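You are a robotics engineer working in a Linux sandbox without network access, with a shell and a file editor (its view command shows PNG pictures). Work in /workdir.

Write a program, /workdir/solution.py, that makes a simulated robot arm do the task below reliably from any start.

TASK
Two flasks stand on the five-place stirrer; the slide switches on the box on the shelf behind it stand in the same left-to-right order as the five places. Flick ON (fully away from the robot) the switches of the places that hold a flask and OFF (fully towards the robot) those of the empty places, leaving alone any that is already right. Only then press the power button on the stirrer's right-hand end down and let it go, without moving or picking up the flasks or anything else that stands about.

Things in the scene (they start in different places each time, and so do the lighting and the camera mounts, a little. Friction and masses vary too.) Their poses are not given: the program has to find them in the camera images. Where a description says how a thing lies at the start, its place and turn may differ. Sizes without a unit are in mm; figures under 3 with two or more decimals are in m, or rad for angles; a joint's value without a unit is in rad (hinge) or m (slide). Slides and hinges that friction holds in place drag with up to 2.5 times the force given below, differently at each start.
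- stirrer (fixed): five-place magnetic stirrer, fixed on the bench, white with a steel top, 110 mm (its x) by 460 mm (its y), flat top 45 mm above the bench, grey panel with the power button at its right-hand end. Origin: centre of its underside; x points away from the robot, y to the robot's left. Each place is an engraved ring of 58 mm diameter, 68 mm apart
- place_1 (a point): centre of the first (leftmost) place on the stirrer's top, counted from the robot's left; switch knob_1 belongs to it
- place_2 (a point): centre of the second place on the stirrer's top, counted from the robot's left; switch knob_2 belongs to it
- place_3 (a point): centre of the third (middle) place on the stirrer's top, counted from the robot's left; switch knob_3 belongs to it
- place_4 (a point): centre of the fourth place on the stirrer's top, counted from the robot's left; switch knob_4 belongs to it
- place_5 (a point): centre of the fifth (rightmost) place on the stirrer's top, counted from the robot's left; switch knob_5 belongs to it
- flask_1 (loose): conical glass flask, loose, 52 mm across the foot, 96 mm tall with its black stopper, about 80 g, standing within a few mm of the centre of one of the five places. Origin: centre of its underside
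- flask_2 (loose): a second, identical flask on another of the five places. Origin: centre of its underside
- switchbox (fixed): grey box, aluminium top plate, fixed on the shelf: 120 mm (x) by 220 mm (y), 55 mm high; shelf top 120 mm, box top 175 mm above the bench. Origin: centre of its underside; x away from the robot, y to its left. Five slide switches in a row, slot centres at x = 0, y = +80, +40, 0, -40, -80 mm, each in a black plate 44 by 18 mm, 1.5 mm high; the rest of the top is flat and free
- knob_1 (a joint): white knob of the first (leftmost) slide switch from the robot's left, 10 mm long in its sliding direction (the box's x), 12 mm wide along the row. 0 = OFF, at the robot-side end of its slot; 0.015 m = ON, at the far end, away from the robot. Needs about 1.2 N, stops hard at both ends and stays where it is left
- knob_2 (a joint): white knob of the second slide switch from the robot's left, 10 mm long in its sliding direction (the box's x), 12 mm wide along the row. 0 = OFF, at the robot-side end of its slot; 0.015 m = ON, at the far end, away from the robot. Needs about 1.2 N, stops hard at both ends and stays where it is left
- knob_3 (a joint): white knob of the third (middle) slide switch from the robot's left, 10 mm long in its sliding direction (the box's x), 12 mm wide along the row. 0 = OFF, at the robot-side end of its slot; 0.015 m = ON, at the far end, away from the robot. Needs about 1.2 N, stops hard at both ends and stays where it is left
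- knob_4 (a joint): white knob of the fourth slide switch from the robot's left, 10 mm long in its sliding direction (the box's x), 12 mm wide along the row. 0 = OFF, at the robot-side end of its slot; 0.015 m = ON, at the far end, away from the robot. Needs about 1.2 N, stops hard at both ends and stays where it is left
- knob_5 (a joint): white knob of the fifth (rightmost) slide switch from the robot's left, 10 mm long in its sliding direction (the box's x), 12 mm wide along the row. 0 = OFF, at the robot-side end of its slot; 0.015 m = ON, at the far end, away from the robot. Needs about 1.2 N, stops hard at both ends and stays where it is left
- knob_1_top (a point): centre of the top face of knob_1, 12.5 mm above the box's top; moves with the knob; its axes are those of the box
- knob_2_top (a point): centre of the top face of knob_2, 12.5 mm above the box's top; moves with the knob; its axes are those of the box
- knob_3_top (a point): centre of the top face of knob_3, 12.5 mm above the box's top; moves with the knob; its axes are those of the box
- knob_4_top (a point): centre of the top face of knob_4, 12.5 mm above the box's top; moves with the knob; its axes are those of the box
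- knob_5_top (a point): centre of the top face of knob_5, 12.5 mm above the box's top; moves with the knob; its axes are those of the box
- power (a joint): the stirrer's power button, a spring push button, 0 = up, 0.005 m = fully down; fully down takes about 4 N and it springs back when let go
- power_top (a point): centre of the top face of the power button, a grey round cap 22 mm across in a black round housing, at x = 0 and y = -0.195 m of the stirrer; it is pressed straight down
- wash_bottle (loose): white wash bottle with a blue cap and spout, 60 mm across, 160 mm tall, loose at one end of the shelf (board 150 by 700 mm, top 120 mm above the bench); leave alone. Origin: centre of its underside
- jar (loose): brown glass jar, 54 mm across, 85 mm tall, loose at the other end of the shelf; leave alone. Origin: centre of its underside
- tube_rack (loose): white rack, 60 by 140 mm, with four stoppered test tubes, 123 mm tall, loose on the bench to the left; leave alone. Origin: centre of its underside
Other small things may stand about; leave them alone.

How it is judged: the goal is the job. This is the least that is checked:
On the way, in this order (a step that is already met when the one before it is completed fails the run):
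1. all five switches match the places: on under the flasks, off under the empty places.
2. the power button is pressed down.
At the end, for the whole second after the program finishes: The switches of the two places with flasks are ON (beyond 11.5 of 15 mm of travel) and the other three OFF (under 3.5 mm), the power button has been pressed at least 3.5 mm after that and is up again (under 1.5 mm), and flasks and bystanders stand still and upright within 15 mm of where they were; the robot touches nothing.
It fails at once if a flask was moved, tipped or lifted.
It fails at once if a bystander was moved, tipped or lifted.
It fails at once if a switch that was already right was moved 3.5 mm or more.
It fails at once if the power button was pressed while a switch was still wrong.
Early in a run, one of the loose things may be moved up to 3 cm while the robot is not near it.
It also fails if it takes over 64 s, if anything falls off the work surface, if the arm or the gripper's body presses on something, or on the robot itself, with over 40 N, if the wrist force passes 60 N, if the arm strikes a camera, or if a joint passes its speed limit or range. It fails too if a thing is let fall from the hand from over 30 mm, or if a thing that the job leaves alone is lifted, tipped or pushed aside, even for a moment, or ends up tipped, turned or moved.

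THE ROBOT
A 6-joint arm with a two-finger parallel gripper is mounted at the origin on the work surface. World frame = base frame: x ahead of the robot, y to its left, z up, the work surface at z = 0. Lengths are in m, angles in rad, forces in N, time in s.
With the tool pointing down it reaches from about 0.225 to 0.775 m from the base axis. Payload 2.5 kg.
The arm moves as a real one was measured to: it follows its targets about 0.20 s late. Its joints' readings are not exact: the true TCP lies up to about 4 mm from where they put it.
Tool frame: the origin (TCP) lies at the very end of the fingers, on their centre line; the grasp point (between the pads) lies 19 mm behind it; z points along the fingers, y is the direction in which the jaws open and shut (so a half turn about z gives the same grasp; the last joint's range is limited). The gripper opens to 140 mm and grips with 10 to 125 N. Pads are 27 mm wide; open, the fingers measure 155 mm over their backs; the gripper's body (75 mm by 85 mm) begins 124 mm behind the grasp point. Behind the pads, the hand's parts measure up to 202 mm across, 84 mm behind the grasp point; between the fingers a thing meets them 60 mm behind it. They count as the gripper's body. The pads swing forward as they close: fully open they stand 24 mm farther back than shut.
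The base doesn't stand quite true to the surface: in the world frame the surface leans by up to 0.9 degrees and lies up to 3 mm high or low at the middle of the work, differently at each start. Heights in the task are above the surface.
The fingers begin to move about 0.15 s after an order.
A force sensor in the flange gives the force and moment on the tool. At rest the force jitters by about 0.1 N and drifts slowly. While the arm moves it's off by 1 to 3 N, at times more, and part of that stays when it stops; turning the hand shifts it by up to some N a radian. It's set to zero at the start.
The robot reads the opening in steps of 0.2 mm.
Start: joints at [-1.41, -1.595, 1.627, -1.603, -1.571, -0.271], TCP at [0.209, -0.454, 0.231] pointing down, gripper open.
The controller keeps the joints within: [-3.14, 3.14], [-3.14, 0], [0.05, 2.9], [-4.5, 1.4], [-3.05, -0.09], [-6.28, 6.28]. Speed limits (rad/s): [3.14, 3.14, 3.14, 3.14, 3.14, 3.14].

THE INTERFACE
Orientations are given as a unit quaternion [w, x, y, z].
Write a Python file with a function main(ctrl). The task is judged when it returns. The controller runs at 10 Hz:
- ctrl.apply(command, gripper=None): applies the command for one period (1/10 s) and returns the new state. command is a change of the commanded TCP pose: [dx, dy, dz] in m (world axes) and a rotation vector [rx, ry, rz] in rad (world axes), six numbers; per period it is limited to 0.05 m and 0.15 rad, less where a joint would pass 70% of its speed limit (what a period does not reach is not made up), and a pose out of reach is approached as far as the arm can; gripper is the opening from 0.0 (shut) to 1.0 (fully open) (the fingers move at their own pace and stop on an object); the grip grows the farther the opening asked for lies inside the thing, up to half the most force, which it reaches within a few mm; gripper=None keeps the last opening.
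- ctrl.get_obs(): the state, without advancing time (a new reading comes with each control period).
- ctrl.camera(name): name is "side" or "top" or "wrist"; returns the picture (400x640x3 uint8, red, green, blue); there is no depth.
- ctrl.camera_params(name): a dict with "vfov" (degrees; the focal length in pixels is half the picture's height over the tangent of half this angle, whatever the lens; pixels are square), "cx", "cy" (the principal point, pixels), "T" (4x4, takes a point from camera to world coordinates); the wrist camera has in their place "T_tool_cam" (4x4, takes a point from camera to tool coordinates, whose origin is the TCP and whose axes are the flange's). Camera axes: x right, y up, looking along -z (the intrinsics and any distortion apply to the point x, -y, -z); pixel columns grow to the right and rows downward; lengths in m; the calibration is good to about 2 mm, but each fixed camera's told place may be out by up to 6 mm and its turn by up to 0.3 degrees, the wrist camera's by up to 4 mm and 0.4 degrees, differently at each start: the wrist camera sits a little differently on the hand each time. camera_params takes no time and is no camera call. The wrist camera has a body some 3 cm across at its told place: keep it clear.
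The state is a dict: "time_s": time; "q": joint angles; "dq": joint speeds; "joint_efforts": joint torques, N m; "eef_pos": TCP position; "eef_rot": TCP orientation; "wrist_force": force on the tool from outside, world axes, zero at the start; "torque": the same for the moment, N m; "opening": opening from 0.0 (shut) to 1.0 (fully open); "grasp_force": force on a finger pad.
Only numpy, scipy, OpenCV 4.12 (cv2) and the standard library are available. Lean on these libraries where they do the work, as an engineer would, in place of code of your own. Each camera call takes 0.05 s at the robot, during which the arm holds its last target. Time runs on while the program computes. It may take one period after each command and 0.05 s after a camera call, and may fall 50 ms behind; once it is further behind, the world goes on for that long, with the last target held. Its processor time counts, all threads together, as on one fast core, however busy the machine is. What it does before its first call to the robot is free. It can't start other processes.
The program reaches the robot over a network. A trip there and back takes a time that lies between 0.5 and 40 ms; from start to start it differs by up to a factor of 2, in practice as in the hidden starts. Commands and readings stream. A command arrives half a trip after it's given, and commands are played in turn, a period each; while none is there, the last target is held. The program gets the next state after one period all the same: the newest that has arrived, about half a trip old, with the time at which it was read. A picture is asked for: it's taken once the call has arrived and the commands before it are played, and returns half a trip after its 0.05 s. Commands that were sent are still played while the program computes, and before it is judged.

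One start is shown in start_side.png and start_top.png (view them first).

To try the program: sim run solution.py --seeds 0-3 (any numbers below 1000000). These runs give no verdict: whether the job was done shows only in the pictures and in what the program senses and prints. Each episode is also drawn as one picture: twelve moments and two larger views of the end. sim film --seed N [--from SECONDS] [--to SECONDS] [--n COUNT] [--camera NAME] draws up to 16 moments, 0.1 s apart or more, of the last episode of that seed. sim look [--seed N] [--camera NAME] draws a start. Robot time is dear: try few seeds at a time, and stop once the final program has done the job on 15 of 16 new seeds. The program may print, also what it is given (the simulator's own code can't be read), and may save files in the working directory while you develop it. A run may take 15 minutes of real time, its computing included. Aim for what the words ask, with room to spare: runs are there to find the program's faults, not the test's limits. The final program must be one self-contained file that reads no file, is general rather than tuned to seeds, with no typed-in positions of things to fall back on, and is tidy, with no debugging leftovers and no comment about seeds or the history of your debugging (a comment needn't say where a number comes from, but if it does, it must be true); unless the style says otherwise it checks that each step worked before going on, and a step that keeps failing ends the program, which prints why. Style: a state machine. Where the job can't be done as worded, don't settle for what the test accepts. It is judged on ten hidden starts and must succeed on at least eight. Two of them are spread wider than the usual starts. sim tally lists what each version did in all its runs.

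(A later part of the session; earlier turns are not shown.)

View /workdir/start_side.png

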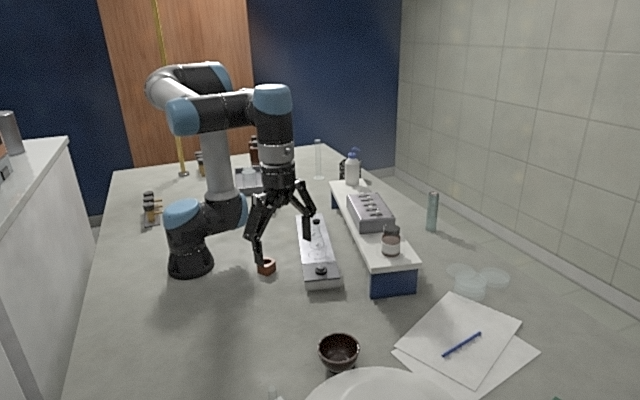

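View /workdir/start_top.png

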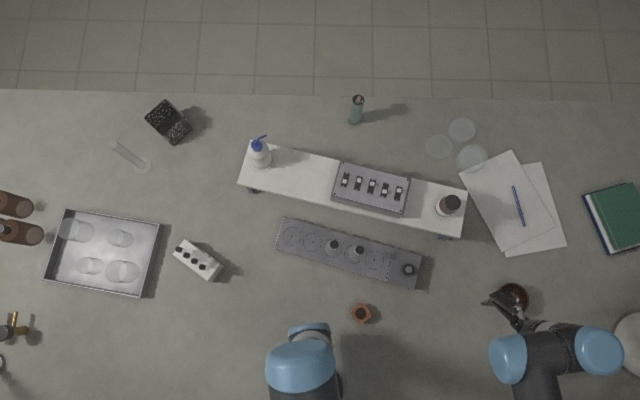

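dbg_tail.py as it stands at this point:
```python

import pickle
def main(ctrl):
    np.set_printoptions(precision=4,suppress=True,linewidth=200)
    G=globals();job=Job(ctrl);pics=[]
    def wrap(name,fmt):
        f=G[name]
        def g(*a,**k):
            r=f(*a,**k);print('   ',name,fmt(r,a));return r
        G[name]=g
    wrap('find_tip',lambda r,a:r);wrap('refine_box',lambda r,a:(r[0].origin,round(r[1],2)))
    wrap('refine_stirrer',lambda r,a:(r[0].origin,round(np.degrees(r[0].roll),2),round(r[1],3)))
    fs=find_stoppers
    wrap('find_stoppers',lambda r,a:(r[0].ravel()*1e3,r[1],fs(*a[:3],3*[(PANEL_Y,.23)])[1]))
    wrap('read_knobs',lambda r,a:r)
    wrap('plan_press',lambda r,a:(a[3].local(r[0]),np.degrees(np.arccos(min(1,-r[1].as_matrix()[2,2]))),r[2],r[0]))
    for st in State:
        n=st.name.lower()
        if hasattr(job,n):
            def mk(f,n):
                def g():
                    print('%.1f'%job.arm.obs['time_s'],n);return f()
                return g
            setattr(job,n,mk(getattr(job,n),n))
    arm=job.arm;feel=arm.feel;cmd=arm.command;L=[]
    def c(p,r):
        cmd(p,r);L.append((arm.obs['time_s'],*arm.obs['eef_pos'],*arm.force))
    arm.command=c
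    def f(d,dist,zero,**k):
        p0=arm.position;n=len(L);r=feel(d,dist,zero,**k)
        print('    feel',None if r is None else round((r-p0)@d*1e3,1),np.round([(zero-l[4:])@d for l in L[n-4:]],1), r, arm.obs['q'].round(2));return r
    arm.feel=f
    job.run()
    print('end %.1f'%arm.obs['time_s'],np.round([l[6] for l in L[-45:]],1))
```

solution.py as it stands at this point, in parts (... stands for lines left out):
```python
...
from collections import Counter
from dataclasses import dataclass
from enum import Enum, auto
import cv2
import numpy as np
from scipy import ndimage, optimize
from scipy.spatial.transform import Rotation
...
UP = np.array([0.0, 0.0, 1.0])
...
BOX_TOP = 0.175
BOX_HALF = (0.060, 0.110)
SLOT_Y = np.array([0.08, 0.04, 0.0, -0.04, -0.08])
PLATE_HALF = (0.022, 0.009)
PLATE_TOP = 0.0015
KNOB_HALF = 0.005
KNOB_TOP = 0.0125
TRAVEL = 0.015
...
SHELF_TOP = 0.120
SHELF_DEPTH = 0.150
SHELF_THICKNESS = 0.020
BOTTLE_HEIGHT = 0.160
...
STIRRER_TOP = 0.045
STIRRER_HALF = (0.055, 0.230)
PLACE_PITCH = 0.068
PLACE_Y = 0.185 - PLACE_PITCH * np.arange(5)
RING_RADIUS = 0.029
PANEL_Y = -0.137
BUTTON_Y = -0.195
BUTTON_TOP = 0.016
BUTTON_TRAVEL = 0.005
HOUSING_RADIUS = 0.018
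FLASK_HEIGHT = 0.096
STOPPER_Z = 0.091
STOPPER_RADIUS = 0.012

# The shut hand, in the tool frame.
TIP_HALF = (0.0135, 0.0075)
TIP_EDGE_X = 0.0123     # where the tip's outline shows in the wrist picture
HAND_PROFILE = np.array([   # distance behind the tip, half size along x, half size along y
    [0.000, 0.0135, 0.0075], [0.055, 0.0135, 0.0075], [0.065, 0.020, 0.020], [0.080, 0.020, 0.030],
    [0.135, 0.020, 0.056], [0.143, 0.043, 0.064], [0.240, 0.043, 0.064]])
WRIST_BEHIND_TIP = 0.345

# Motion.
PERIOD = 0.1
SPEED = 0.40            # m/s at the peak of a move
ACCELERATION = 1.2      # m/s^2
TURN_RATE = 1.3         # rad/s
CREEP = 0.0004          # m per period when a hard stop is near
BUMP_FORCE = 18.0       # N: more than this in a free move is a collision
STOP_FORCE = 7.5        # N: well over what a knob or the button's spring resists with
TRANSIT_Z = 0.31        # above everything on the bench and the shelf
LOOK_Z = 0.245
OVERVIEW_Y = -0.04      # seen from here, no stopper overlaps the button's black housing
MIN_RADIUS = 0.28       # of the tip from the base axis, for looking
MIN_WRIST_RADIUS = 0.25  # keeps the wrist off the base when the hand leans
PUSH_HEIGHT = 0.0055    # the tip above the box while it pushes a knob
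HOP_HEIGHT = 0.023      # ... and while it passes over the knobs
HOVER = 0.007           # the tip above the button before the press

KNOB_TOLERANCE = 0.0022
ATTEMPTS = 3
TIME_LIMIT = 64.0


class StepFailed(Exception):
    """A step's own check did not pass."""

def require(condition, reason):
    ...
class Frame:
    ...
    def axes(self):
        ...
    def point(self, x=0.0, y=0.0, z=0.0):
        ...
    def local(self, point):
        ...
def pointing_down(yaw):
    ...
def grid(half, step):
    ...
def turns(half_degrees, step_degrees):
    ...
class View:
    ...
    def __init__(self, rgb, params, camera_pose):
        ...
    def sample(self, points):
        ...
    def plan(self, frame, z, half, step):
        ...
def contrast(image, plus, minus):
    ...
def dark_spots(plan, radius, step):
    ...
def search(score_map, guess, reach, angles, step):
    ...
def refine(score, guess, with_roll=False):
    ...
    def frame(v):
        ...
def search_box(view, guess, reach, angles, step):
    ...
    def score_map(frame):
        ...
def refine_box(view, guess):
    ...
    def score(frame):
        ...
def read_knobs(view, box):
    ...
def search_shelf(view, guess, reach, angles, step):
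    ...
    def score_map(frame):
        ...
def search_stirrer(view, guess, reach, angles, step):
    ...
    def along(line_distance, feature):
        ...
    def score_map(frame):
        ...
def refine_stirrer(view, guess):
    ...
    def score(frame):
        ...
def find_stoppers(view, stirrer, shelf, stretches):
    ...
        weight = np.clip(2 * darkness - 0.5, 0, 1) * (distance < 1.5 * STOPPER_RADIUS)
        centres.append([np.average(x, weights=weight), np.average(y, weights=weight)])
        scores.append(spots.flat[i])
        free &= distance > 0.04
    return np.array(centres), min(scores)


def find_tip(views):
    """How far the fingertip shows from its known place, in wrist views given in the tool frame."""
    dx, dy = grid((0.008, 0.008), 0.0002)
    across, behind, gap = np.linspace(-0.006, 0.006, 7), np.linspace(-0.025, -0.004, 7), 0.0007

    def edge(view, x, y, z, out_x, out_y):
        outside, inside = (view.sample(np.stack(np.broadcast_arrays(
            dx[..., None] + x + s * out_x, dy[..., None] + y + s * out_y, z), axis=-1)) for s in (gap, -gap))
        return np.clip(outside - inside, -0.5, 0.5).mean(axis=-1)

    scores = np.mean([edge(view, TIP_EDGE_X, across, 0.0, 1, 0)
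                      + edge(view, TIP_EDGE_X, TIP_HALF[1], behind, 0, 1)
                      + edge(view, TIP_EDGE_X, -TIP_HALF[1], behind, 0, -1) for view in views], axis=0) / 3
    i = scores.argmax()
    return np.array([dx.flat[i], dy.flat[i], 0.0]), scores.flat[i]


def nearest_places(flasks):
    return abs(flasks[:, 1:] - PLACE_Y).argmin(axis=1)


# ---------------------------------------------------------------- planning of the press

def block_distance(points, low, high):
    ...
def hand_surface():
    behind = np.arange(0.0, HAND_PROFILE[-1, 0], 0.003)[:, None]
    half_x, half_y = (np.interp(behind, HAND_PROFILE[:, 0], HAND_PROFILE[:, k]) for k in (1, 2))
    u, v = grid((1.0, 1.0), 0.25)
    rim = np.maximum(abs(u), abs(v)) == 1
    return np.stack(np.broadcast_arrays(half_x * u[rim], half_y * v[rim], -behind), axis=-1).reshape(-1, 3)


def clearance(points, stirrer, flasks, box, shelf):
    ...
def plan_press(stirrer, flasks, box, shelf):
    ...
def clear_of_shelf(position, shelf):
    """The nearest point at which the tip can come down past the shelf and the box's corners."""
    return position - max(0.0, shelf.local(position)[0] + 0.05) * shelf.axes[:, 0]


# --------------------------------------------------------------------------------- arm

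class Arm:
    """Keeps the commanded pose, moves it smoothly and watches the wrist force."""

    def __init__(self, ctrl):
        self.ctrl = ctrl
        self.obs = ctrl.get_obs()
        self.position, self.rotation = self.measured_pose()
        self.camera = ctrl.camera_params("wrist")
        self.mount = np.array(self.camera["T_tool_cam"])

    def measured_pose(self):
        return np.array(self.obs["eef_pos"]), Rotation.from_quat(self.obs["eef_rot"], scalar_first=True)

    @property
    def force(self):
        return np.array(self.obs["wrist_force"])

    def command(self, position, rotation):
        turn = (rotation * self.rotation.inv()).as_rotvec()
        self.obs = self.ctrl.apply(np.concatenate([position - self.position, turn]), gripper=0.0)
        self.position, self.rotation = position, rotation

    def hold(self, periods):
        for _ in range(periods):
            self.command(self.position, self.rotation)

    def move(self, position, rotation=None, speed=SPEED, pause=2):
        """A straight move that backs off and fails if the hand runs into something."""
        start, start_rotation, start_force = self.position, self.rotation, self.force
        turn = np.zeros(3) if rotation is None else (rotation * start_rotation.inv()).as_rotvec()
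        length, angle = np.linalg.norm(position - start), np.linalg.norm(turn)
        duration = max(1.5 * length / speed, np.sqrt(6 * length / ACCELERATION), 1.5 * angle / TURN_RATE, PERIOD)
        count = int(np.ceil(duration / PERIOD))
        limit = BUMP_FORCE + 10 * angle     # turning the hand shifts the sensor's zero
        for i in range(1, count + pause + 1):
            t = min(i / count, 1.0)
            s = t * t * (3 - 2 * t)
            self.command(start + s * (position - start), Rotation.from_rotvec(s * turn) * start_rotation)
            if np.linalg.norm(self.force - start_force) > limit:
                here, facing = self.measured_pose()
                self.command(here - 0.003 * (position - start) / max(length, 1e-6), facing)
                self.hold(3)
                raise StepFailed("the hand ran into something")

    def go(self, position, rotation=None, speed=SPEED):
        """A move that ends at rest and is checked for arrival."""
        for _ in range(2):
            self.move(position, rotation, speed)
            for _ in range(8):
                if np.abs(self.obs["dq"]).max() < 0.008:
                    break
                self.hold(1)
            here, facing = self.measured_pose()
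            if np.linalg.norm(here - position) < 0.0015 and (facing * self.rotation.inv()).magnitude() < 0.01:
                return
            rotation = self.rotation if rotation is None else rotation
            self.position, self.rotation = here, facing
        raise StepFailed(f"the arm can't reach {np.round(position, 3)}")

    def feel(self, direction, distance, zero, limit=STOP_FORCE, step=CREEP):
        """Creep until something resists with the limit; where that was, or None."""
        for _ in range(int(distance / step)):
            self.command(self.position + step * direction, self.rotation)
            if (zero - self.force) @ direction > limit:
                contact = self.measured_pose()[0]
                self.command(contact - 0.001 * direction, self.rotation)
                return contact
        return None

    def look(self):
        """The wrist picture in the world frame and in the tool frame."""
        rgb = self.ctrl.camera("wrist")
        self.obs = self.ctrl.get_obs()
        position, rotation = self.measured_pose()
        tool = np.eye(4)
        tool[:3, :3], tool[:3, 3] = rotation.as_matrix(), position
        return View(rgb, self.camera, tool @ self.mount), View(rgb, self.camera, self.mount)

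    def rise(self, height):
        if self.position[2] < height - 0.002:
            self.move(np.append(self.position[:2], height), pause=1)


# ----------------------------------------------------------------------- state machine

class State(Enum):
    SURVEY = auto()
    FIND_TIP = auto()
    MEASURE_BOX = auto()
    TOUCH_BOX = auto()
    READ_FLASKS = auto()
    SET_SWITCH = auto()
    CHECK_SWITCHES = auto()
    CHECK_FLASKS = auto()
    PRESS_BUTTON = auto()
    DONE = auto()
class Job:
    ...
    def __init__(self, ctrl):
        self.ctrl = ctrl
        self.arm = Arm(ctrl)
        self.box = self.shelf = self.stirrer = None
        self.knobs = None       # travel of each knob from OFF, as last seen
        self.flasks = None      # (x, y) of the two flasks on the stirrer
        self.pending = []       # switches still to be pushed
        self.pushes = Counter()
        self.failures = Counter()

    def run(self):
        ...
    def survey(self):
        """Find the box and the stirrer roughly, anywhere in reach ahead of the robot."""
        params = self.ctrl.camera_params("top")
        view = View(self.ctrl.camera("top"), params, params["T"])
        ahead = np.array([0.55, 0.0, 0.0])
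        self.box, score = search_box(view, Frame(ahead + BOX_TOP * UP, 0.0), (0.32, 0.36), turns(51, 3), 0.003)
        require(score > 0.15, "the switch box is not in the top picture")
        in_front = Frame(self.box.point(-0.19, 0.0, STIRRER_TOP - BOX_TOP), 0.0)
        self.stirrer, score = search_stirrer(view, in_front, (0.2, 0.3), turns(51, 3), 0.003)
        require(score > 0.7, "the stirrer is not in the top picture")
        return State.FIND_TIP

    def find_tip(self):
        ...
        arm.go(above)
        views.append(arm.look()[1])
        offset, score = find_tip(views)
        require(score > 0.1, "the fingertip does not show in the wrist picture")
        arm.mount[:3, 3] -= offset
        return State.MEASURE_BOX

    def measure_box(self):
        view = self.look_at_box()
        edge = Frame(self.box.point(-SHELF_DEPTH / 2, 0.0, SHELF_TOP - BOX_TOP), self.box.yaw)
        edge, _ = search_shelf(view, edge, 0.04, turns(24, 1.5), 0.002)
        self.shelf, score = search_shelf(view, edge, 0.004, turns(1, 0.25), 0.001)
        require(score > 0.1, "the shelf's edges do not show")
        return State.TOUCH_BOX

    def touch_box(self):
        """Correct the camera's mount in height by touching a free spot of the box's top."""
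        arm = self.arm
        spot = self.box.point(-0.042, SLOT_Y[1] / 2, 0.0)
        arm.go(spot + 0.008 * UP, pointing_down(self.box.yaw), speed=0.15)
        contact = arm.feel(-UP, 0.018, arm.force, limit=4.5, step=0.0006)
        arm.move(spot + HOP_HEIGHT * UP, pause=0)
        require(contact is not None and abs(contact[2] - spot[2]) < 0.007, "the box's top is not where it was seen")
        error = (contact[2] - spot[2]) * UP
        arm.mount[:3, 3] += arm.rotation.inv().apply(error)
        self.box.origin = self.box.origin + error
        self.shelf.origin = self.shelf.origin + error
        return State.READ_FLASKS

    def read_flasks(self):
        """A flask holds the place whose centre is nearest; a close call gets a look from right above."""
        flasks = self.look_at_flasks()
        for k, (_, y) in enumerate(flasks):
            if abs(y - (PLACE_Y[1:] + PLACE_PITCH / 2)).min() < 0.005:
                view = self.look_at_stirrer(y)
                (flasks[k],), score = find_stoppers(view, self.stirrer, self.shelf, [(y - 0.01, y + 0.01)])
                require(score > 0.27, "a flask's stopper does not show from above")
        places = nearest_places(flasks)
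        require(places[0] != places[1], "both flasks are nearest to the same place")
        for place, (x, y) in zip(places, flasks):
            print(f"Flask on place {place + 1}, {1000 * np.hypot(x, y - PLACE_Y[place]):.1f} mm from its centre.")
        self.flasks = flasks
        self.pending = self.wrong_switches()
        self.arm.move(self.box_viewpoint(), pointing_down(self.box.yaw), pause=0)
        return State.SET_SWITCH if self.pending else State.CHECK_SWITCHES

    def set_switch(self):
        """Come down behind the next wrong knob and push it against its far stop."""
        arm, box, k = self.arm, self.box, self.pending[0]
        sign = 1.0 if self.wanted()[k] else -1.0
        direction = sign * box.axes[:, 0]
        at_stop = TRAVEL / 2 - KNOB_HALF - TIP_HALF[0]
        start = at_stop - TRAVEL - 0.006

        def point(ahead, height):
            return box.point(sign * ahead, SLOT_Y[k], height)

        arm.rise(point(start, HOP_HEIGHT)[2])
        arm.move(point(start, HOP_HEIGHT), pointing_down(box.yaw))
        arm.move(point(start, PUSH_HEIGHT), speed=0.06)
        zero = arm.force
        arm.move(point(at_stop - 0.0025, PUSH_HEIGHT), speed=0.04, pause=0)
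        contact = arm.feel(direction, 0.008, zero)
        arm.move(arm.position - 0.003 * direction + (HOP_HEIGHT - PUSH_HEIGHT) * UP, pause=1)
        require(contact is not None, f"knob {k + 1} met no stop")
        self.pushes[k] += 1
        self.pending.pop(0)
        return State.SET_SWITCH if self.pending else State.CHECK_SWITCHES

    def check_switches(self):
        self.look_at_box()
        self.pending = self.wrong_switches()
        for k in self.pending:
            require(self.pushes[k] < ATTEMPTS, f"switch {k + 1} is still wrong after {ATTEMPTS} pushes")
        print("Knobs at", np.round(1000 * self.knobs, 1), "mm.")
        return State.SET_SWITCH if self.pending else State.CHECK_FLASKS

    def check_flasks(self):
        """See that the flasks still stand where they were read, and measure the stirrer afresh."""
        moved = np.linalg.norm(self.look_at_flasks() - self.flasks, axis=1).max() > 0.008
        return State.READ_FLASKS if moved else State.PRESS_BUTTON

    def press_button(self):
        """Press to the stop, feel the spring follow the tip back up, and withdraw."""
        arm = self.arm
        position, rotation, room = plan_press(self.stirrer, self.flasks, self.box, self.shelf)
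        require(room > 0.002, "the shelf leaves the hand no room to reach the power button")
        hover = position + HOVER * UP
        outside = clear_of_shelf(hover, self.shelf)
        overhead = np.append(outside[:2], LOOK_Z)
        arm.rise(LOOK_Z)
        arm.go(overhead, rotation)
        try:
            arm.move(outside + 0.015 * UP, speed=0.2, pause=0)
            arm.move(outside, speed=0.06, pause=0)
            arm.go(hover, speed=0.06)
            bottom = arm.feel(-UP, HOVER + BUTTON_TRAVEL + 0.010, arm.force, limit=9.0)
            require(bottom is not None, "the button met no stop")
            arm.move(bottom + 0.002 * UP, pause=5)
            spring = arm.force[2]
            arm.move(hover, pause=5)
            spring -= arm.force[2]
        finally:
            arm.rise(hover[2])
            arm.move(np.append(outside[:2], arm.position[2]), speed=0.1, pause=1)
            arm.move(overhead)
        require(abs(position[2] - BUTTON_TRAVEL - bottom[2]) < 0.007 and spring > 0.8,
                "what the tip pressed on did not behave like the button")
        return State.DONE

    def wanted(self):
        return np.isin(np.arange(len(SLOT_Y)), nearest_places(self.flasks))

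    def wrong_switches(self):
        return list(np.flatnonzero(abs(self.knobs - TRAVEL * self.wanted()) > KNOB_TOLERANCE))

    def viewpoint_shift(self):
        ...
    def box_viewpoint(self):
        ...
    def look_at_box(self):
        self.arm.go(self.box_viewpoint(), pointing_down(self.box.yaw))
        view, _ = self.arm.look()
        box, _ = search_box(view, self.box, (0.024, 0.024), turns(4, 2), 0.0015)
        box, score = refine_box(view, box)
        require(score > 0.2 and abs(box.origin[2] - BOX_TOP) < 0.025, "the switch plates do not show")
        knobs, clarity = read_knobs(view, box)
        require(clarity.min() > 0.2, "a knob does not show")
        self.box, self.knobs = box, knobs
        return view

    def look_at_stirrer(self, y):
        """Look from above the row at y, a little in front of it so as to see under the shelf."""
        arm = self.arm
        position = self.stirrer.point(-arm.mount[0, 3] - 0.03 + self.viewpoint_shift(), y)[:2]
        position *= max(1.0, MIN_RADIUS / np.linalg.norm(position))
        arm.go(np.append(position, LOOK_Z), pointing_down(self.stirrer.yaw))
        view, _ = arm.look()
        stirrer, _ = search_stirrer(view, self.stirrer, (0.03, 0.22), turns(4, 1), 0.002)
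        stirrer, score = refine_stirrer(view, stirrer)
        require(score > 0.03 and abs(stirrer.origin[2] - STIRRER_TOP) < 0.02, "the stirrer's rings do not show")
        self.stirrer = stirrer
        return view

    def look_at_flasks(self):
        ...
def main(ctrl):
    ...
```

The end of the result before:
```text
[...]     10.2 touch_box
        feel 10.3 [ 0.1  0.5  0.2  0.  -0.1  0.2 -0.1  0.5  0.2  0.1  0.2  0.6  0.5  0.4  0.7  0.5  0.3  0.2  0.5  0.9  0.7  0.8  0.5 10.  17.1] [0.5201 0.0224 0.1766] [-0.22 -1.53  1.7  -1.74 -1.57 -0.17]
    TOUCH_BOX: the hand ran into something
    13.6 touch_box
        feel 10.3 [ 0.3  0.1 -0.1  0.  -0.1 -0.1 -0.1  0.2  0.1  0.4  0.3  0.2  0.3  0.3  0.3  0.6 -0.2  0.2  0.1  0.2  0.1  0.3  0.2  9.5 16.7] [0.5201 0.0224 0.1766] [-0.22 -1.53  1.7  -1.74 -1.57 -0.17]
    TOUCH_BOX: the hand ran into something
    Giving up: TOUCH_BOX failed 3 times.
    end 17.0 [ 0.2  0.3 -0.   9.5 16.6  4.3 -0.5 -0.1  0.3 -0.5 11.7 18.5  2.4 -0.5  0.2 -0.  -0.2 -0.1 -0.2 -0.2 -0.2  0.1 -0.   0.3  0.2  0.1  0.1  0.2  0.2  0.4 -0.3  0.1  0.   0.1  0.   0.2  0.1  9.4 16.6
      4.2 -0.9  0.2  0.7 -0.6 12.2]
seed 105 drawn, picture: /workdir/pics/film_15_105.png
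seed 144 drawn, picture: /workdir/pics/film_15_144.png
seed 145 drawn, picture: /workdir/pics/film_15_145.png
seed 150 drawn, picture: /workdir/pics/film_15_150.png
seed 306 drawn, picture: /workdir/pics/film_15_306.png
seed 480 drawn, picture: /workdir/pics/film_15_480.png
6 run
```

```bash
cd /workdir; for s in 150 480 105; do sim film --seed $s --from 4.3 --to 5.6 --n 2 --camera wrist; done; python3 -c "
import cv2,glob,numpy as np
f=sorted(glob.glob('pics/part_*'));print(f,[cv2.imread(x).shape for x in f])
im=[cv2.imread(x) for x in f if '247' not in x];cv2.imwrite('m.png',np.vstack(im))"
```

View /workdir/m.png

```text
picture: /workdir/pics/part_1_150.png
picture: /workdir/pics/part_2_480.png
picture: /workdir/pics/part_3_105.png
['pics/part_0_247.png', 'pics/part_1_150.png', 'pics/part_2_480.png', 'pics/part_3_105.png'] [(675, 1200, 3), (450, 1200, 3), (450, 1200, 3), (450, 1200, 3)]
```

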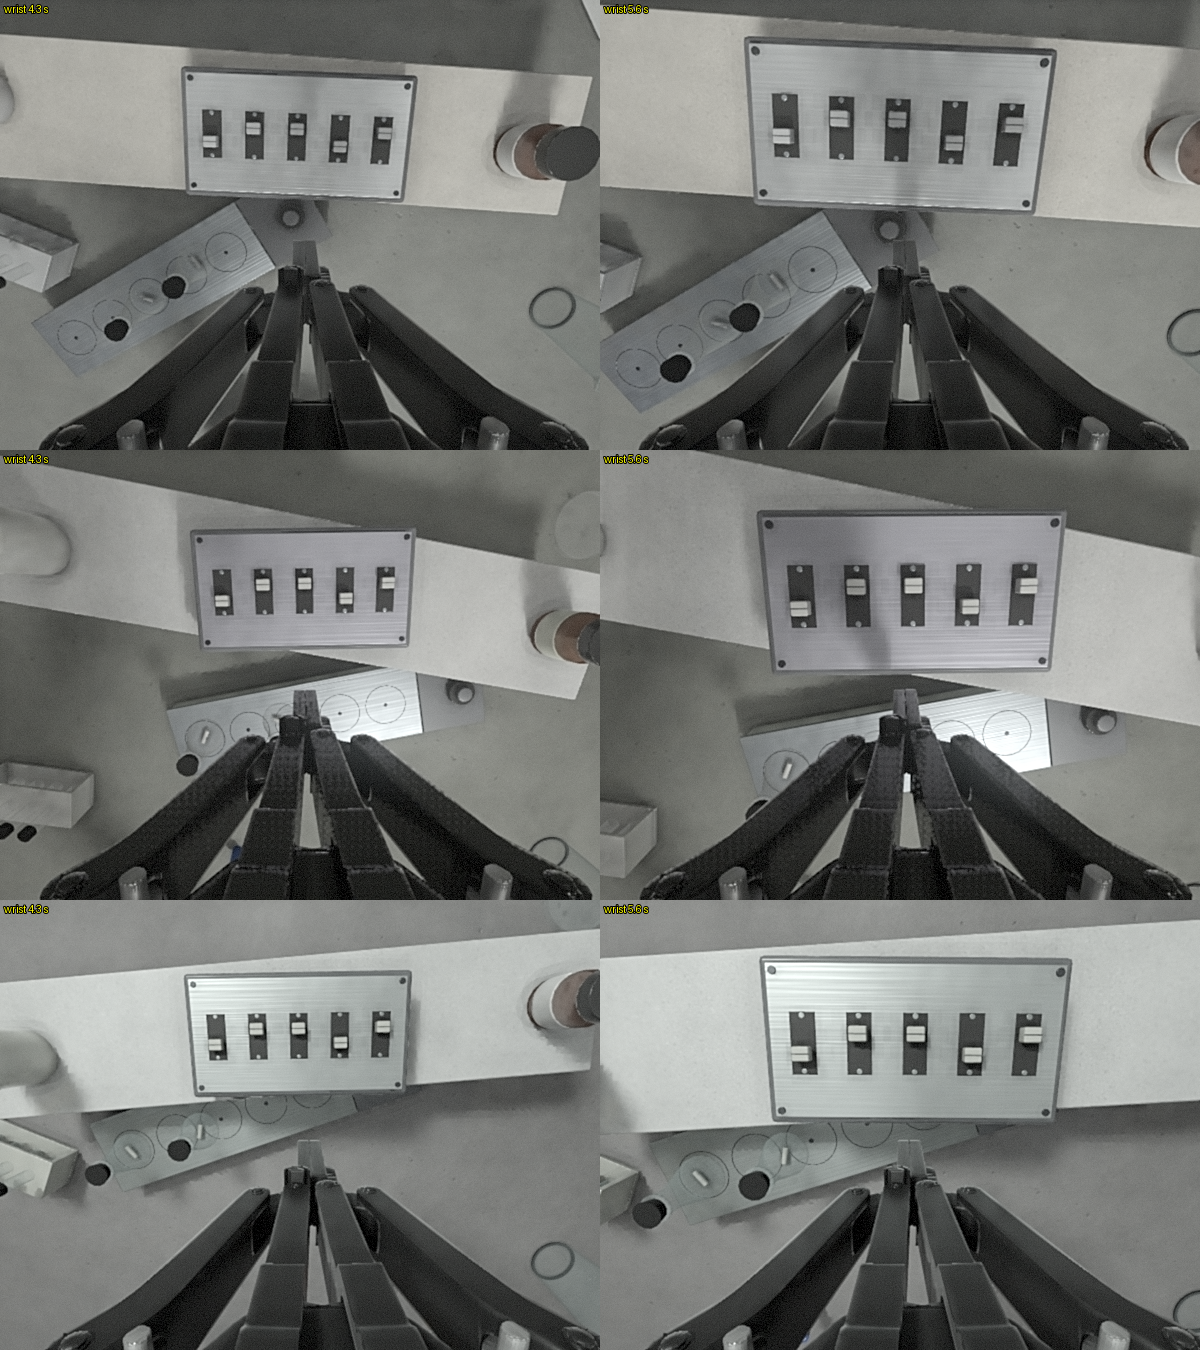

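```bash
cd /workdir; python3 - <<'E'
import re
s=open('solution.py').read()
def rep(a,b):
    global s
    assert s.count(a)==1,a
    s=s.replace(a,b)
def cut(a,b,new=''):
    global s
    i=s.index(a);j=s.index(b,i);s=s[:i]+new+s[j:]
cut("def find_tip(views)","def nearest_places")
cut("TIP_EDGE_X = ","HAND_PROFILE")
rep("    FIND_TIP = auto()\n","    APPROACH = auto()\n")
cut("        return State.FIND_TIP","    def measure_box",'''        return State.APPROACH

    def approach(self):
        """Shut the fingers and bring the hand over the box."""
        arm = self.arm
        arm.rise(TRANSIT_Z)
        arm.move(np.append(self.box_viewpoint()[:2], TRANSIT_Z), pointing_down(self.box.yaw), pause=0)
        require(arm.obs["opening"] < 0.02, "the fingers are not shut")
        return State.MEASURE_BOX

''')
cut('        """The wrist picture in the world','        rgb =')
rep("return View(rgb, self.camera, tool @ self.mount), View(rgb, self.camera, self.mount)","return View(rgb, self.camera, tool @ self.mount)")
rep("view, _ = self.arm.look()","view = self.arm.look()");rep("view, _ = arm.look()","view = arm.look()")
rep('''                self.command(contact - 0.001 * direction, self.rotation)
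''','''                self.command(contact - 0.0015 * direction, self.rotation)
                self.hold(2)
''')
rep('''        """Creep until something resists with the limit; where that was, or None."""''','''        """Creep until something resists with the limit, then ease off; where that was, or None."""''')
cut("    def touch_box","    def read_flasks",'''    def touch_box(self):
        """Feel the true height of the box's top at a free spot."""
        arm = self.arm
        spot = self.box.point(-0.043, SLOT_Y[1] / 2, 0.0)
        arm.go(spot + (SEEN_ERROR + 0.001) * UP, pointing_down(self.box.yaw), speed=0.15)
        contact = arm.feel(-UP, 2 * SEEN_ERROR + 0.004, arm.force, limit=4.5, step=0.0006)
        arm.move(spot + HOP_HEIGHT * UP, pause=0)
        require(contact is not None, "the box's top is not where it was seen")
        self.correct_by_touch((contact[2] - spot[2]) * UP)
        return State.READ_FLASKS

''')
cut("    def set_switch","    def check_switches",'''    def set_switch(self):
        """Come down behind the next wrong knob and push it against its far stop.

        The first stop is approached with a wide margin and tells where the box truly lies.
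        """
        arm, box, k = self.arm, self.box, self.pending[0]
        sign = 1.0 if self.wanted()[k] else -1.0
        direction = sign * box.axes[:, 0]
        margin, self.margin = self.margin, SEEN_ERROR
        at_stop = TRAVEL / 2 - KNOB_HALF - TIP_HALF[0]
        start = at_stop - TRAVEL - margin - 0.003

        def point(ahead, height):
            return box.point(sign * ahead, SLOT_Y[k], height)

        arm.rise(point(start, HOP_HEIGHT)[2])
        arm.move(point(start, HOP_HEIGHT), pointing_down(box.yaw))
        arm.move(point(start, PUSH_HEIGHT), speed=0.06)
        zero = arm.force
        arm.move(point(at_stop - margin, PUSH_HEIGHT), speed=0.04, pause=0)
        contact = arm.feel(direction, margin + SEEN_ERROR + 0.003, zero)
        arm.move(arm.position - 0.002 * direction + (HOP_HEIGHT - PUSH_HEIGHT) * UP, pause=1)
        require(contact is not None, f"knob {k + 1} met no stop")
        error = (contact - point(at_stop + STOP_GIVE, PUSH_HEIGHT)) @ direction
        require(abs(error) < margin + 0.001, f"knob {k + 1} stopped {1000 * error:+.0f} mm from its slot's end")
        if margin == SEEN_ERROR:
            self.correct_by_touch(error * direction)
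        self.margin = FELT_ERROR
        self.pushes[k] += 1
        self.pending.pop(0)
        return State.SET_SWITCH if self.pending else State.CHECK_SWITCHES

''')
rep('''    def wanted(self):''','''    def correct_by_touch(self, error):
        """The box was felt this far from where it was seen: put that down to the camera's mount."""
        self.arm.mount[:3, 3] += self.arm.rotation.inv().apply(error)
        self.box.origin = self.box.origin + error
        self.shelf.origin = self.shelf.origin + error

    def wanted(self):''')
rep('''        self.pushes = Counter()
''','''        self.margin = SEEN_ERROR
        self.pushes = Counter()
''')
rep("KNOB_TOLERANCE = 0.0022\n","""SEEN_ERROR = 0.007      # how far a thing may lie from where the wrist camera sees it
FELT_ERROR = 0.0025     # ... and once that has been corrected by touch
KNOB_TOLERANCE = 0.0022
""")
rep("TRANSIT_Z = ","STOP_GIVE = 0.0006      # how far the arm reads past a stop at that force\nTRANSIT_Z = ")
rep("arm.move(bottom + 0.002 * UP, pause=5)","arm.move(bottom + 0.0025 * UP, pause=3)")
rep("arm.move(hover, pause=5)","arm.move(hover, pause=4)")
open('solution.py','w').write(s)
d=open('dbg_tail.py').read()
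d=d.replace("wrap('find_tip',lambda r,a:r);","")
d=d.replace("fs(*a[:3],3*[(PANEL_Y,.23)])[1])","third(a))").replace("    fs=find_stoppers\n","    fs=find_stoppers\n    def third(a):\n        pics.append(a);c,s=fs(*a[:3],3*[(PANEL_Y,.23)]);return c[2],s\n")
d+="    pickle.dump([(a[0].image,a[0].projection,a[1].origin,a[1].yaw,a[1].roll) for a in pics],open('d/s_%.3f_%.3f.pkl'%tuple(job.box.origin[:2]),'wb'))\n"
d=d.replace(",np.round([l[6] for l in L[-45:]],1)","")
open('dbg_tail.py','w').write(d)
E
cat solution.py dbg_tail.py > dbg.py; sim run dbg.py --seeds 306,150,480,105,145 | cut -c1-260
```

```text
seed 306: ran (34.68 s, 2.08 s of it while the program computed)
  peaks (forces smoothed over 0.04 s; joint_speed as a share of its limit): {'wrist_N': 21.82, 'joint_speed': 0.39}
  printed:
    0.0 survey
    0.0 approach
    4.2 measure_box
        refine_box (array([0.6565, 0.0279, 0.1774]), np.float64(0.72))
        read_knobs (array([ 0.0005,  0.015 ,  0.0143, -0.0001,  0.0147]), array([0.8123, 0.8513, 0.9909, 1.126 , 1.0555], dtype=float32))
    5.5 touch_box
        feel 5.4 [-0.9 -0.   0.   0.   0.1  0.2 -0.  -0.1  0.1 -0.1  0.3  0.2  0.2 -0.1  3.4  9.6 14.8  3.  -0.2] [0.6119 0.0439 0.1801] [-0.15 -1.31  1.44 -1.7  -1.57 -0.24]
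    8.9 read_flasks
        refine_stirrer (array([0.4625, 0.0197, 0.0517]), np.float64(0.31), np.float64(0.143))
        find_stoppers (array([  10.1605,  119.9282,    2.6239, -123.1607]), np.float32(0.7866633), (array([ 0.0465, -0.1272]), np.float32(0.30405015)))
    Flask on place 2, 10.6 mm from its centre.
    Flask on place 5, 36.3 mm from its centre.
    12.3 set_switch
        feel 6.4 [ 0.5  0.3  0.1  3.6  3.4  3.5  3.7  3.5  3.8  3.4  3.5  3.2  3.3  3.6  3.5  3.1  3.3  3.4  3.7  3.6  3.3  3.6  5.   7.9 10.7  4.2  0.6] [0.6681 0.029  0.1857] [-0.16 -1.17  1.24 -1.64 -1.57 -0.25]
    17.4 check_switches
        refine_box (array([0.6575, 0.0279, 0.1801]), np.float64(0.71))
        read_knobs (array([ 0.0007,  0.0151, -0.0001, -0.    ,  0.0148]), array([0.8982, 0.9107, 0.8661, 1.1117, 1.0358], dtype=float32))
    Knobs at [ 0.7 15.1 -0.1 -0.  14.8] mm.
    18.7 check_flasks
        refine_stirrer (array([0.4635, 0.0201, 0.0521]), np.float64(0.25), np.float64(0.144))
        find_stoppers (array([  10.2376,  119.7253,    2.7704, -122.9889]), np.float32(0.78825617), (array([ 0.046 , -0.1279]), np.float32(0.2765166)))
    20.5 press_button
        plan_press (array([-0.0138, -0.1739, -0.0546]), np.float64(24.99999999999999), np.float64(0.0166843010116321), array([ 0.5609, -0.1515,  0.0705]))
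        feel 11.3 [-0.1  0.1  0.5  0.   0.   0.2  0.2  0.1 -0.1 -0.  -0.1  0.   0.   0.2  0.1  0.3  0.4  0.5  0.1  0.2  1.3  1.6  1.7  1.8  2.2  2.2  2.6  2.8  3.1  2.9  3.2  3.3  3.4  3.8  8.9 13.7 18.1  9.3  3.5] [ 0.5611 -0.1515  0.0662] [-0.62 -1.52  2.21 
    Done: the switches match the flasks and the power button was pressed and let go.
    end 33.3
seed 150: ran (41.16 s, 2.05 s of it while the program computed)
  peaks (forces smoothed over 0.04 s; joint_speed as a share of its limit): {'wrist_N': 17.08, 'joint_speed': 0.38}
  printed:
    0.0 survey
    0.0 approach
    3.9 measure_box
        refine_box (array([ 0.5675, -0.0831,  0.1766]), np.float64(0.67))
        read_knobs (array([0.0004, 0.0136, 0.0147, 0.0006, 0.014 ]), array([0.869 , 0.8251, 0.7518, 0.8354, 0.7783], dtype=float32))
    5.2 touch_box
        feel 5.5 [-0.1 -0.2 -0.1  0.  -0.5 -0.4 -0.1  0.1  0.  -0.1 -0.2  0.  -0.2 -0.1  2.1 10.8 15.8  0.6 -0.2] [ 0.5292 -0.0551  0.1791] [-0.36 -1.5   1.67 -1.73 -1.57 -0.16]
    8.5 read_flasks
        refine_stirrer (array([0.3973, 0.1262, 0.0485]), np.float64(-0.82), np.float64(0.122))
        find_stoppers (array([ 10.947 , -44.9721,  -0.0617,  49.7186]), np.float32(0.64272296), (array([0.0434, 0.1294]), np.float32(0.2077494)))
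    Flask on place 3, 0.7 mm from its centre.
    Flask on place 4, 28.2 mm from its centre.
    11.6 set_switch
        feel 8.1 [ 0.2  0.1  0.5  2.   1.6  1.7  1.9  1.8  1.8  1.8  1.7  2.   1.7  1.9  1.8  2.1  2.   2.   1.8  1.8  2.2  2.   2.   1.9  2.   2.1  4.9  7.9  9.8  2.3 -0.1] [ 0.585  -0.0457  0.1848] [-0.31 -1.37  1.5  -1.7  -1.57 -0.11]
    17.1 set_switch
        feel 2.0 [-0.1  1.8  1.8  1.7  1.7  1.6  1.9  1.7  2.1  1.8  3.4  7.  10.2 12.6  3.3  0.7] [ 0.5479 -0.12    0.1847] [-0.46 -1.44  1.58 -1.71 -1.57 -0.26]
    21.0 set_switch
        feel 3.8 [ 0.3 -0.3  2.6  1.8  2.3  2.2  2.5  2.6  2.5  2.3  2.   2.2  2.3  2.2  2.   4.3  7.2 10.5 12.6  4.1  0.2] [ 0.5608 -0.1632  0.1847] [-0.51 -1.38  1.51 -1.7  -1.57 -0.32]
    25.3 check_switches
        refine_box (array([ 0.567 , -0.083 ,  0.1794]), np.float64(0.65))
        read_knobs (array([ 0.0003, -0.0004,  0.0146,  0.0148, -0.0003]), array([0.8757, 0.778 , 0.7638, 0.872 , 0.7751], dtype=float32))
    Knobs at [ 0.3 -0.4 14.6 14.8 -0.3] mm.
    26.7 check_flasks
        refine_stirrer (array([0.397 , 0.126 , 0.0485]), np.float64(-0.76), np.float64(0.12))
        find_stoppers (array([ 10.8122, -44.8881,  -0.2009,  49.8881]), np.float32(0.64409995), (array([ 0.0434, -0.1216]), np.float32(0.21314394)))
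    28.4 press_button
        plan_press (array([-0.0328,  0.0071, -0.0539]), np.float64(24.999999999999975), np.float64(0.03359085324353307), array([ 0.4718, -0.0562,  0.0702]))
        feel 9.5 [ 0.   0.1  0.3  0.   0.2 -0.1 -0.  -0.1 -0.1  0.1 -0.1 -0.  -0.1  0.1  0.2  0.2  1.4  1.4  1.6  1.7  2.   2.3  2.4  2.5  2.7  3.   3.4  3.3  3.8  4.5 10.  14.7  4.2  3.6] [ 0.472  -0.0563  0.0677] [-0.49 -1.81  2.46 -2.64 -1.46  1.33]
    Done: the switches match the flasks and the power button was pressed and let go.
    end 39.8
seed 480: ran (40.48 s, 1.67 s of it while the program computed)
  peaks (forces smoothed over 0.04 s; joint_speed as a share of its limit): {'wrist_N': 19.49, 'joint_speed': 0.37}
  printed:
    0.0 survey
    0.0 approach
    4.2 measure_box
        refine_box (array([ 0.7084, -0.0003,  0.1767]), np.float64(0.59))
        read_knobs (array([-0.0006,  0.0141,  0.0146, -0.    ,  0.014 ]), array([0.9533, 0.7683, 0.9079, 0.9122, 0.8675], dtype=float32))
    5.4 touch_box
        feel 4.6 [-0.3 -0.1 -0.2  0.  -0.2 -0.1 -0.1  0.  -0.2  0.  -0.5 -0.6 -0.1  4.6  8.1 -0.5 -0. ] [0.6653 0.0194 0.1801] [-0.17 -1.18  1.26 -1.65 -1.57 -0.18]
    8.4 read_flasks
        refine_stirrer (array([ 0.5292, -0.0344,  0.051 ]), np.float64(0.71), np.float64(0.135))
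        find_stoppers (array([  8.0829,  69.6879,   5.5729, 182.9474]), np.float32(0.82409096), (array([ 0.044 , -0.1064]), np.float32(0.32590875)))
    Flask on place 1, 5.9 mm from its centre.
    Flask on place 3, 22.2 mm from its centre.
    11.6 set_switch
        feel 6.4 [ 0.4  0.5  1.6  2.   1.9  2.2  1.8  2.1  1.9  1.6  1.9  2.2  2.   2.   1.7  2.1  1.9  1.7  1.7  2.   1.8  3.9  6.8  9.9 12.   3.2 -0.1] [0.6962 0.0796 0.1857] [-0.08 -1.09  1.12 -1.6  -1.57 -0.09]
    16.6 set_switch
        feel 2.5 [ 0.5  3.3  2.9  2.6  2.7  2.8  2.7  3.   2.6  2.8  2.7  2.5  4.9  7.9 10.2  2.1  0.3] [0.7179 0.0398 0.1856] [-0.13 -1.04  1.04 -1.57 -1.57 -0.14]
    20.4 set_switch
        feel 2.8 [ 0.8  2.6  3.   2.8  2.7  2.4  2.7  3.   2.7  2.5  2.6  2.9  2.9  6.   9.1 11.1  3.1  0.6] [ 0.7185 -0.0802  0.1856] [-0.3  -1.03  1.02 -1.56 -1.57 -0.31]
    24.6 check_switches
        refine_box (array([ 0.7074, -0.0002,  0.1804]), np.float64(0.58))
        read_knobs (array([ 0.0147, -0.0005,  0.0146, -0.0001, -0.0006]), array([0.8796, 0.7265, 0.9005, 0.8645, 0.837 ], dtype=float32))
    Knobs at [14.7 -0.5 14.6 -0.1 -0.6] mm.
    26.0 check_flasks
        refine_stirrer (array([ 0.5279, -0.0347,  0.051 ]), np.float64(0.66), np.float64(0.145))
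        find_stoppers (array([  8.2145,  69.7094,   5.8449, 182.9877]), np.float32(0.82485396), (array([ 0.0448, -0.1029]), np.float32(0.32856384)))
    27.7 press_button
        plan_press (array([-0.0251, -0.2343, -0.0571]), np.float64(24.999999999999957), np.float64(0.028059553923858664), array([ 0.5676, -0.2272,  0.0679]))
        feel 9.3 [-0.  -0.   0.1  0.   0.3  0.   0.   0.4 -0.   0.3  0.2  0.3 -0.1  0.4  0.2  1.3  1.2  1.7  1.8  2.   2.3  2.3  3.   3.1  3.2  3.3  3.9  4.2  4.   8.9 13.1 16.4  6.1  3.4] [ 0.5678 -0.2273  0.0656] [-0.73 -1.45  2.12 -2.62 -1.35  1.07]
    Done: the switches match the flasks and the power button was pressed and let go.
    end 39.2
seed 105: ran (31.74 s, 2.48 s of it while the program computed)
  peaks (forces smoothed over 0.04 s; joint_speed as a share of its limit): {'wrist_N': 15.89, 'joint_speed': 0.28}
  printed:
    0.0 survey
    0.0 approach
    4.2 measure_box
        refine_box (array([ 0.6256, -0.0231,  0.1791]), np.float64(0.69))
        read_knobs (array([0.0007, 0.0144, 0.0148, 0.0005, 0.0143]), array([0.8928, 0.9277, 1.264 , 1.2216, 1.0672], dtype=float32))
    5.5 touch_box
        feel 7.2 [-0.2 -0.  -0.   0.   0.2  0.3 -0.1  0.1  0.1  0.4 -0.1  0.1 -0.2 -0.  -0.1 -0.   0.2 -0.3  9.8 15.9  1.8 -0.3] [ 0.5827 -0.0028  0.1799] [-0.24 -1.38  1.53 -1.71 -1.57 -0.23]
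    9.1 read_flasks
        refine_stirrer (array([0.5325, 0.0449, 0.0525]), np.float64(0.05), np.float64(0.124))
        find_stoppers (array([ -5.5053,  83.1964,  -1.4637, 186.2539]), np.float32(0.6506241), (array([0.0445, 0.1212]), np.float32(0.22130787)))
        refine_stirrer (array([0.5332, 0.0461, 0.0516]), np.float64(0.12), np.float64(0.121))
        find_stoppers (array([-5.386 , 82.0502]), np.float32(0.77273786), (array([0.0442, 0.1365]), np.float32(0.21156916)))
    Flask on place 1, 1.9 mm from its centre.
    Flask on place 3, 33.5 mm from its centre.
    13.6 set_switch
        feel 6.7 [ 0.2  0.8  0.6  2.   2.1  2.   2.1  2.2  2.2  2.   1.9  2.3  1.9  2.   2.1  2.2  2.   2.   1.9  2.3  2.2  2.1  3.5  6.5  9.6 12.6  5.8  0.6] [0.6149 0.0569 0.1854] [-0.13 -1.3   1.41 -1.68 -1.57 -0.12]
    18.7 set_switch
        feel 2.8 [ 0.4  2.3  1.8  2.2  1.9  1.8  1.9  1.9  2.1  2.1  2.   2.1  1.7  4.6  7.8 10.5  4.7  0.5] [0.6356 0.0169 0.1855] [-0.19 -1.26  1.35 -1.67 -1.57 -0.18]
    22.7 set_switch
        feel 4.0 [-0.2 -0.1  1.8  1.8  1.4  1.4  1.7  1.6  1.5  1.7  1.6  1.7  1.8  2.   1.7  1.8  4.4  7.6 10.4  4.  -0.3] [ 0.6336 -0.103   0.1855] [-0.37 -1.24  1.33 -1.66 -1.57 -0.36]
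    27.2 check_switches
        refine_box (array([ 0.6246, -0.023 ,  0.18  ]), np.float64(0.66))
        read_knobs (array([ 0.015 , -0.0002,  0.0145,  0.0005, -0.0003]), array([0.8564, 0.8605, 1.0427, 1.0995, 1.0617], dtype=float32))
    Knobs at [15.  -0.2 14.5  0.5 -0.3] mm.
    28.6 check_flasks
        refine_stirrer (array([0.5316, 0.0446, 0.0526]), np.float64(0.1), np.float64(0.128))
        find_stoppers (array([ -5.4492,  83.2635,  -1.3935, 186.1738]), np.float32(0.6673195), (array([0.0434, 0.1144]), np.float32(0.19104898)))
    30.1 press_button
        plan_press (array([ 0.0287, -0.1207, -0.0514]), np.float64(44.999999999999986), np.float64(-0.006421745741118442), array([ 0.5943, -0.1407,  0.0735]))
    PRESS_BUTTON: the shelf leaves the hand no room to reach the power button
    30.1 press_button
        plan_press (array([ 0.0287, -0.1207, -0.0514]), np.float64(44.999999999999986), np.float64(-0.006421745741118442), array([ 0.5943, -0.1407,  0.0735]))
    PRESS_BUTTON: the shelf leaves the hand no room to reach the power button
    30.1 press_button
        plan_press (array([ 0.0287, -0.1207, -0.0514]), np.float64(44.999999999999986), np.float64(-0.006421745741118442), array([ 0.5943, -0.1407,  0.0735]))
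    PRESS_BUTTON: the shelf leaves the hand no room to reach the power button
    Giving up: PRESS_BUTTON failed 3 times.
    end 30.1
seed 145: ran (38.98 s, 1.69 s of it while the program computed)
  peaks (forces smoothed over 0.04 s; joint_speed as a share of its limit): {'wrist_N': 18.51, 'joint_speed': 0.3}
  printed:
    0.0 survey
    0.0 approach
    3.9 measure_box
        refine_box (array([0.5583, 0.0002, 0.1783]), np.float64(0.8))
        read_knobs (array([0.0001, 0.0147, 0.0148, 0.0006, 0.0151]), array([1.0965, 1.0612, 1.0026, 0.8442, 0.9312], dtype=float32))
    5.2 touch_box
        feel 9.7 [-1.  -0.1 -0.2  0.   0.2  0.1  0.1  0.1  0.  -0.2 -0.  -0.1 -0.2 -0.2  0.   0.  -0.1 -0.  -0.4 -0.7 -0.4 -0.2  8.6 15.8  1.6 -0.4] [0.5164 0.0223 0.1766] [-0.22 -1.54  1.71 -1.74 -1.57 -0.17]
    9.1 read_flasks
        refine_stirrer (array([ 0.4577, -0.1061,  0.049 ]), np.float64(0.2), np.float64(0.093))
        find_stoppers (array([  7.2317, -87.6354,  -0.452 , -18.1814]), np.float32(0.9028413), (array([ 0.0416, -0.0226]), np.float32(0.5229232)))
    Flask on place 4, 0.9 mm from its centre.
    Flask on place 5, 7.3 mm from its centre.
    12.0 set_switch
        feel 5.3 [ 0.5  0.6  2.3  2.2  2.   1.8  2.3  1.9  1.8  1.9  2.1  2.   1.8  2.1  2.1  1.9  2.   2.3  2.3  5.1  8.2 10.7  4.4  0.6] [0.573  0.0396 0.1821] [-0.17 -1.4   1.55 -1.71 -1.57 -0.12]
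    16.8 set_switch
        feel 3.3 [-0.4  3.9  2.7  2.6  2.8  2.7  2.6  2.7  2.9  2.6  2.9  2.8  2.8  2.8  4.9  8.1 11.   4.1  0. ] [ 0.5708 -0.0004  0.1821] [-0.24 -1.41  1.56 -1.72 -1.57 -0.19]
    20.8 set_switch
        feel 2.1 [ 0.5  2.9  3.6  3.3  3.5  3.3  3.5  3.5  3.5  3.6  3.4  5.7  8.9 11.9  5.1  0.6] [ 0.5472 -0.0393  0.1822] [-0.32 -1.47  1.62 -1.72 -1.57 -0.27]
    24.6 check_switches
        refine_box (array([0.5606, 0.0001, 0.1768]), np.float64(0.81))
        read_knobs (array([ 0.0002, -0.0002, -0.0001,  0.0148,  0.0148]), array([1.1108, 0.8733, 0.9063, 0.9026, 0.8456], dtype=float32))
    Knobs at [ 0.2 -0.2 -0.1 14.8 14.8] mm.
    25.9 check_flasks
        refine_stirrer (array([ 0.4599, -0.1068,  0.0498]), np.float64(-0.71), np.float64(0.091))
        find_stoppers (array([  6.931 , -88.8721,  -0.5442, -19.7143]), np.float32(0.89522076), (array([ 0.0419, -0.0261]), np.float32(0.53094786)))
    27.5 press_button
        plan_press (array([-0.135 , -0.2764, -0.0533]), np.float64(0.0), np.float64(0.053561498396778595), array([ 0.3952, -0.2906,  0.0682]))
        feel 11.4 [-0.6 -0.4 -0.5  0.  -0.2  0.  -0.4 -0.5 -0.2 -0.5 -0.3 -0.1 -0.4 -0.  -0.1  0.   0.1  0.1  0.2 -0.   0.1  1.2  1.2  1.5  1.9  2.   2.4  2.6  2.5  2.8  3.3  3.7  3.4  3.4  7.  12.7 17.9  6.5  3.3] [ 0.3953 -0.2907  0.0638] [-0.91 -1.52  1.99 
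    Done: the switches match the flasks and the power button was pressed and let go.
    end 37.6
seed 105 drawn, picture: /workdir/pics/film_20_105.png
seed 145 drawn, picture: /workdir/pics/film_20_145.png
seed 150 drawn, picture: /workdir/pics/film_20_150.png
seed 306 drawn, picture: /workdir/pics/film_20_306.png
seed 480 drawn, picture: /workdir/pics/film_20_480.png
5 run
```

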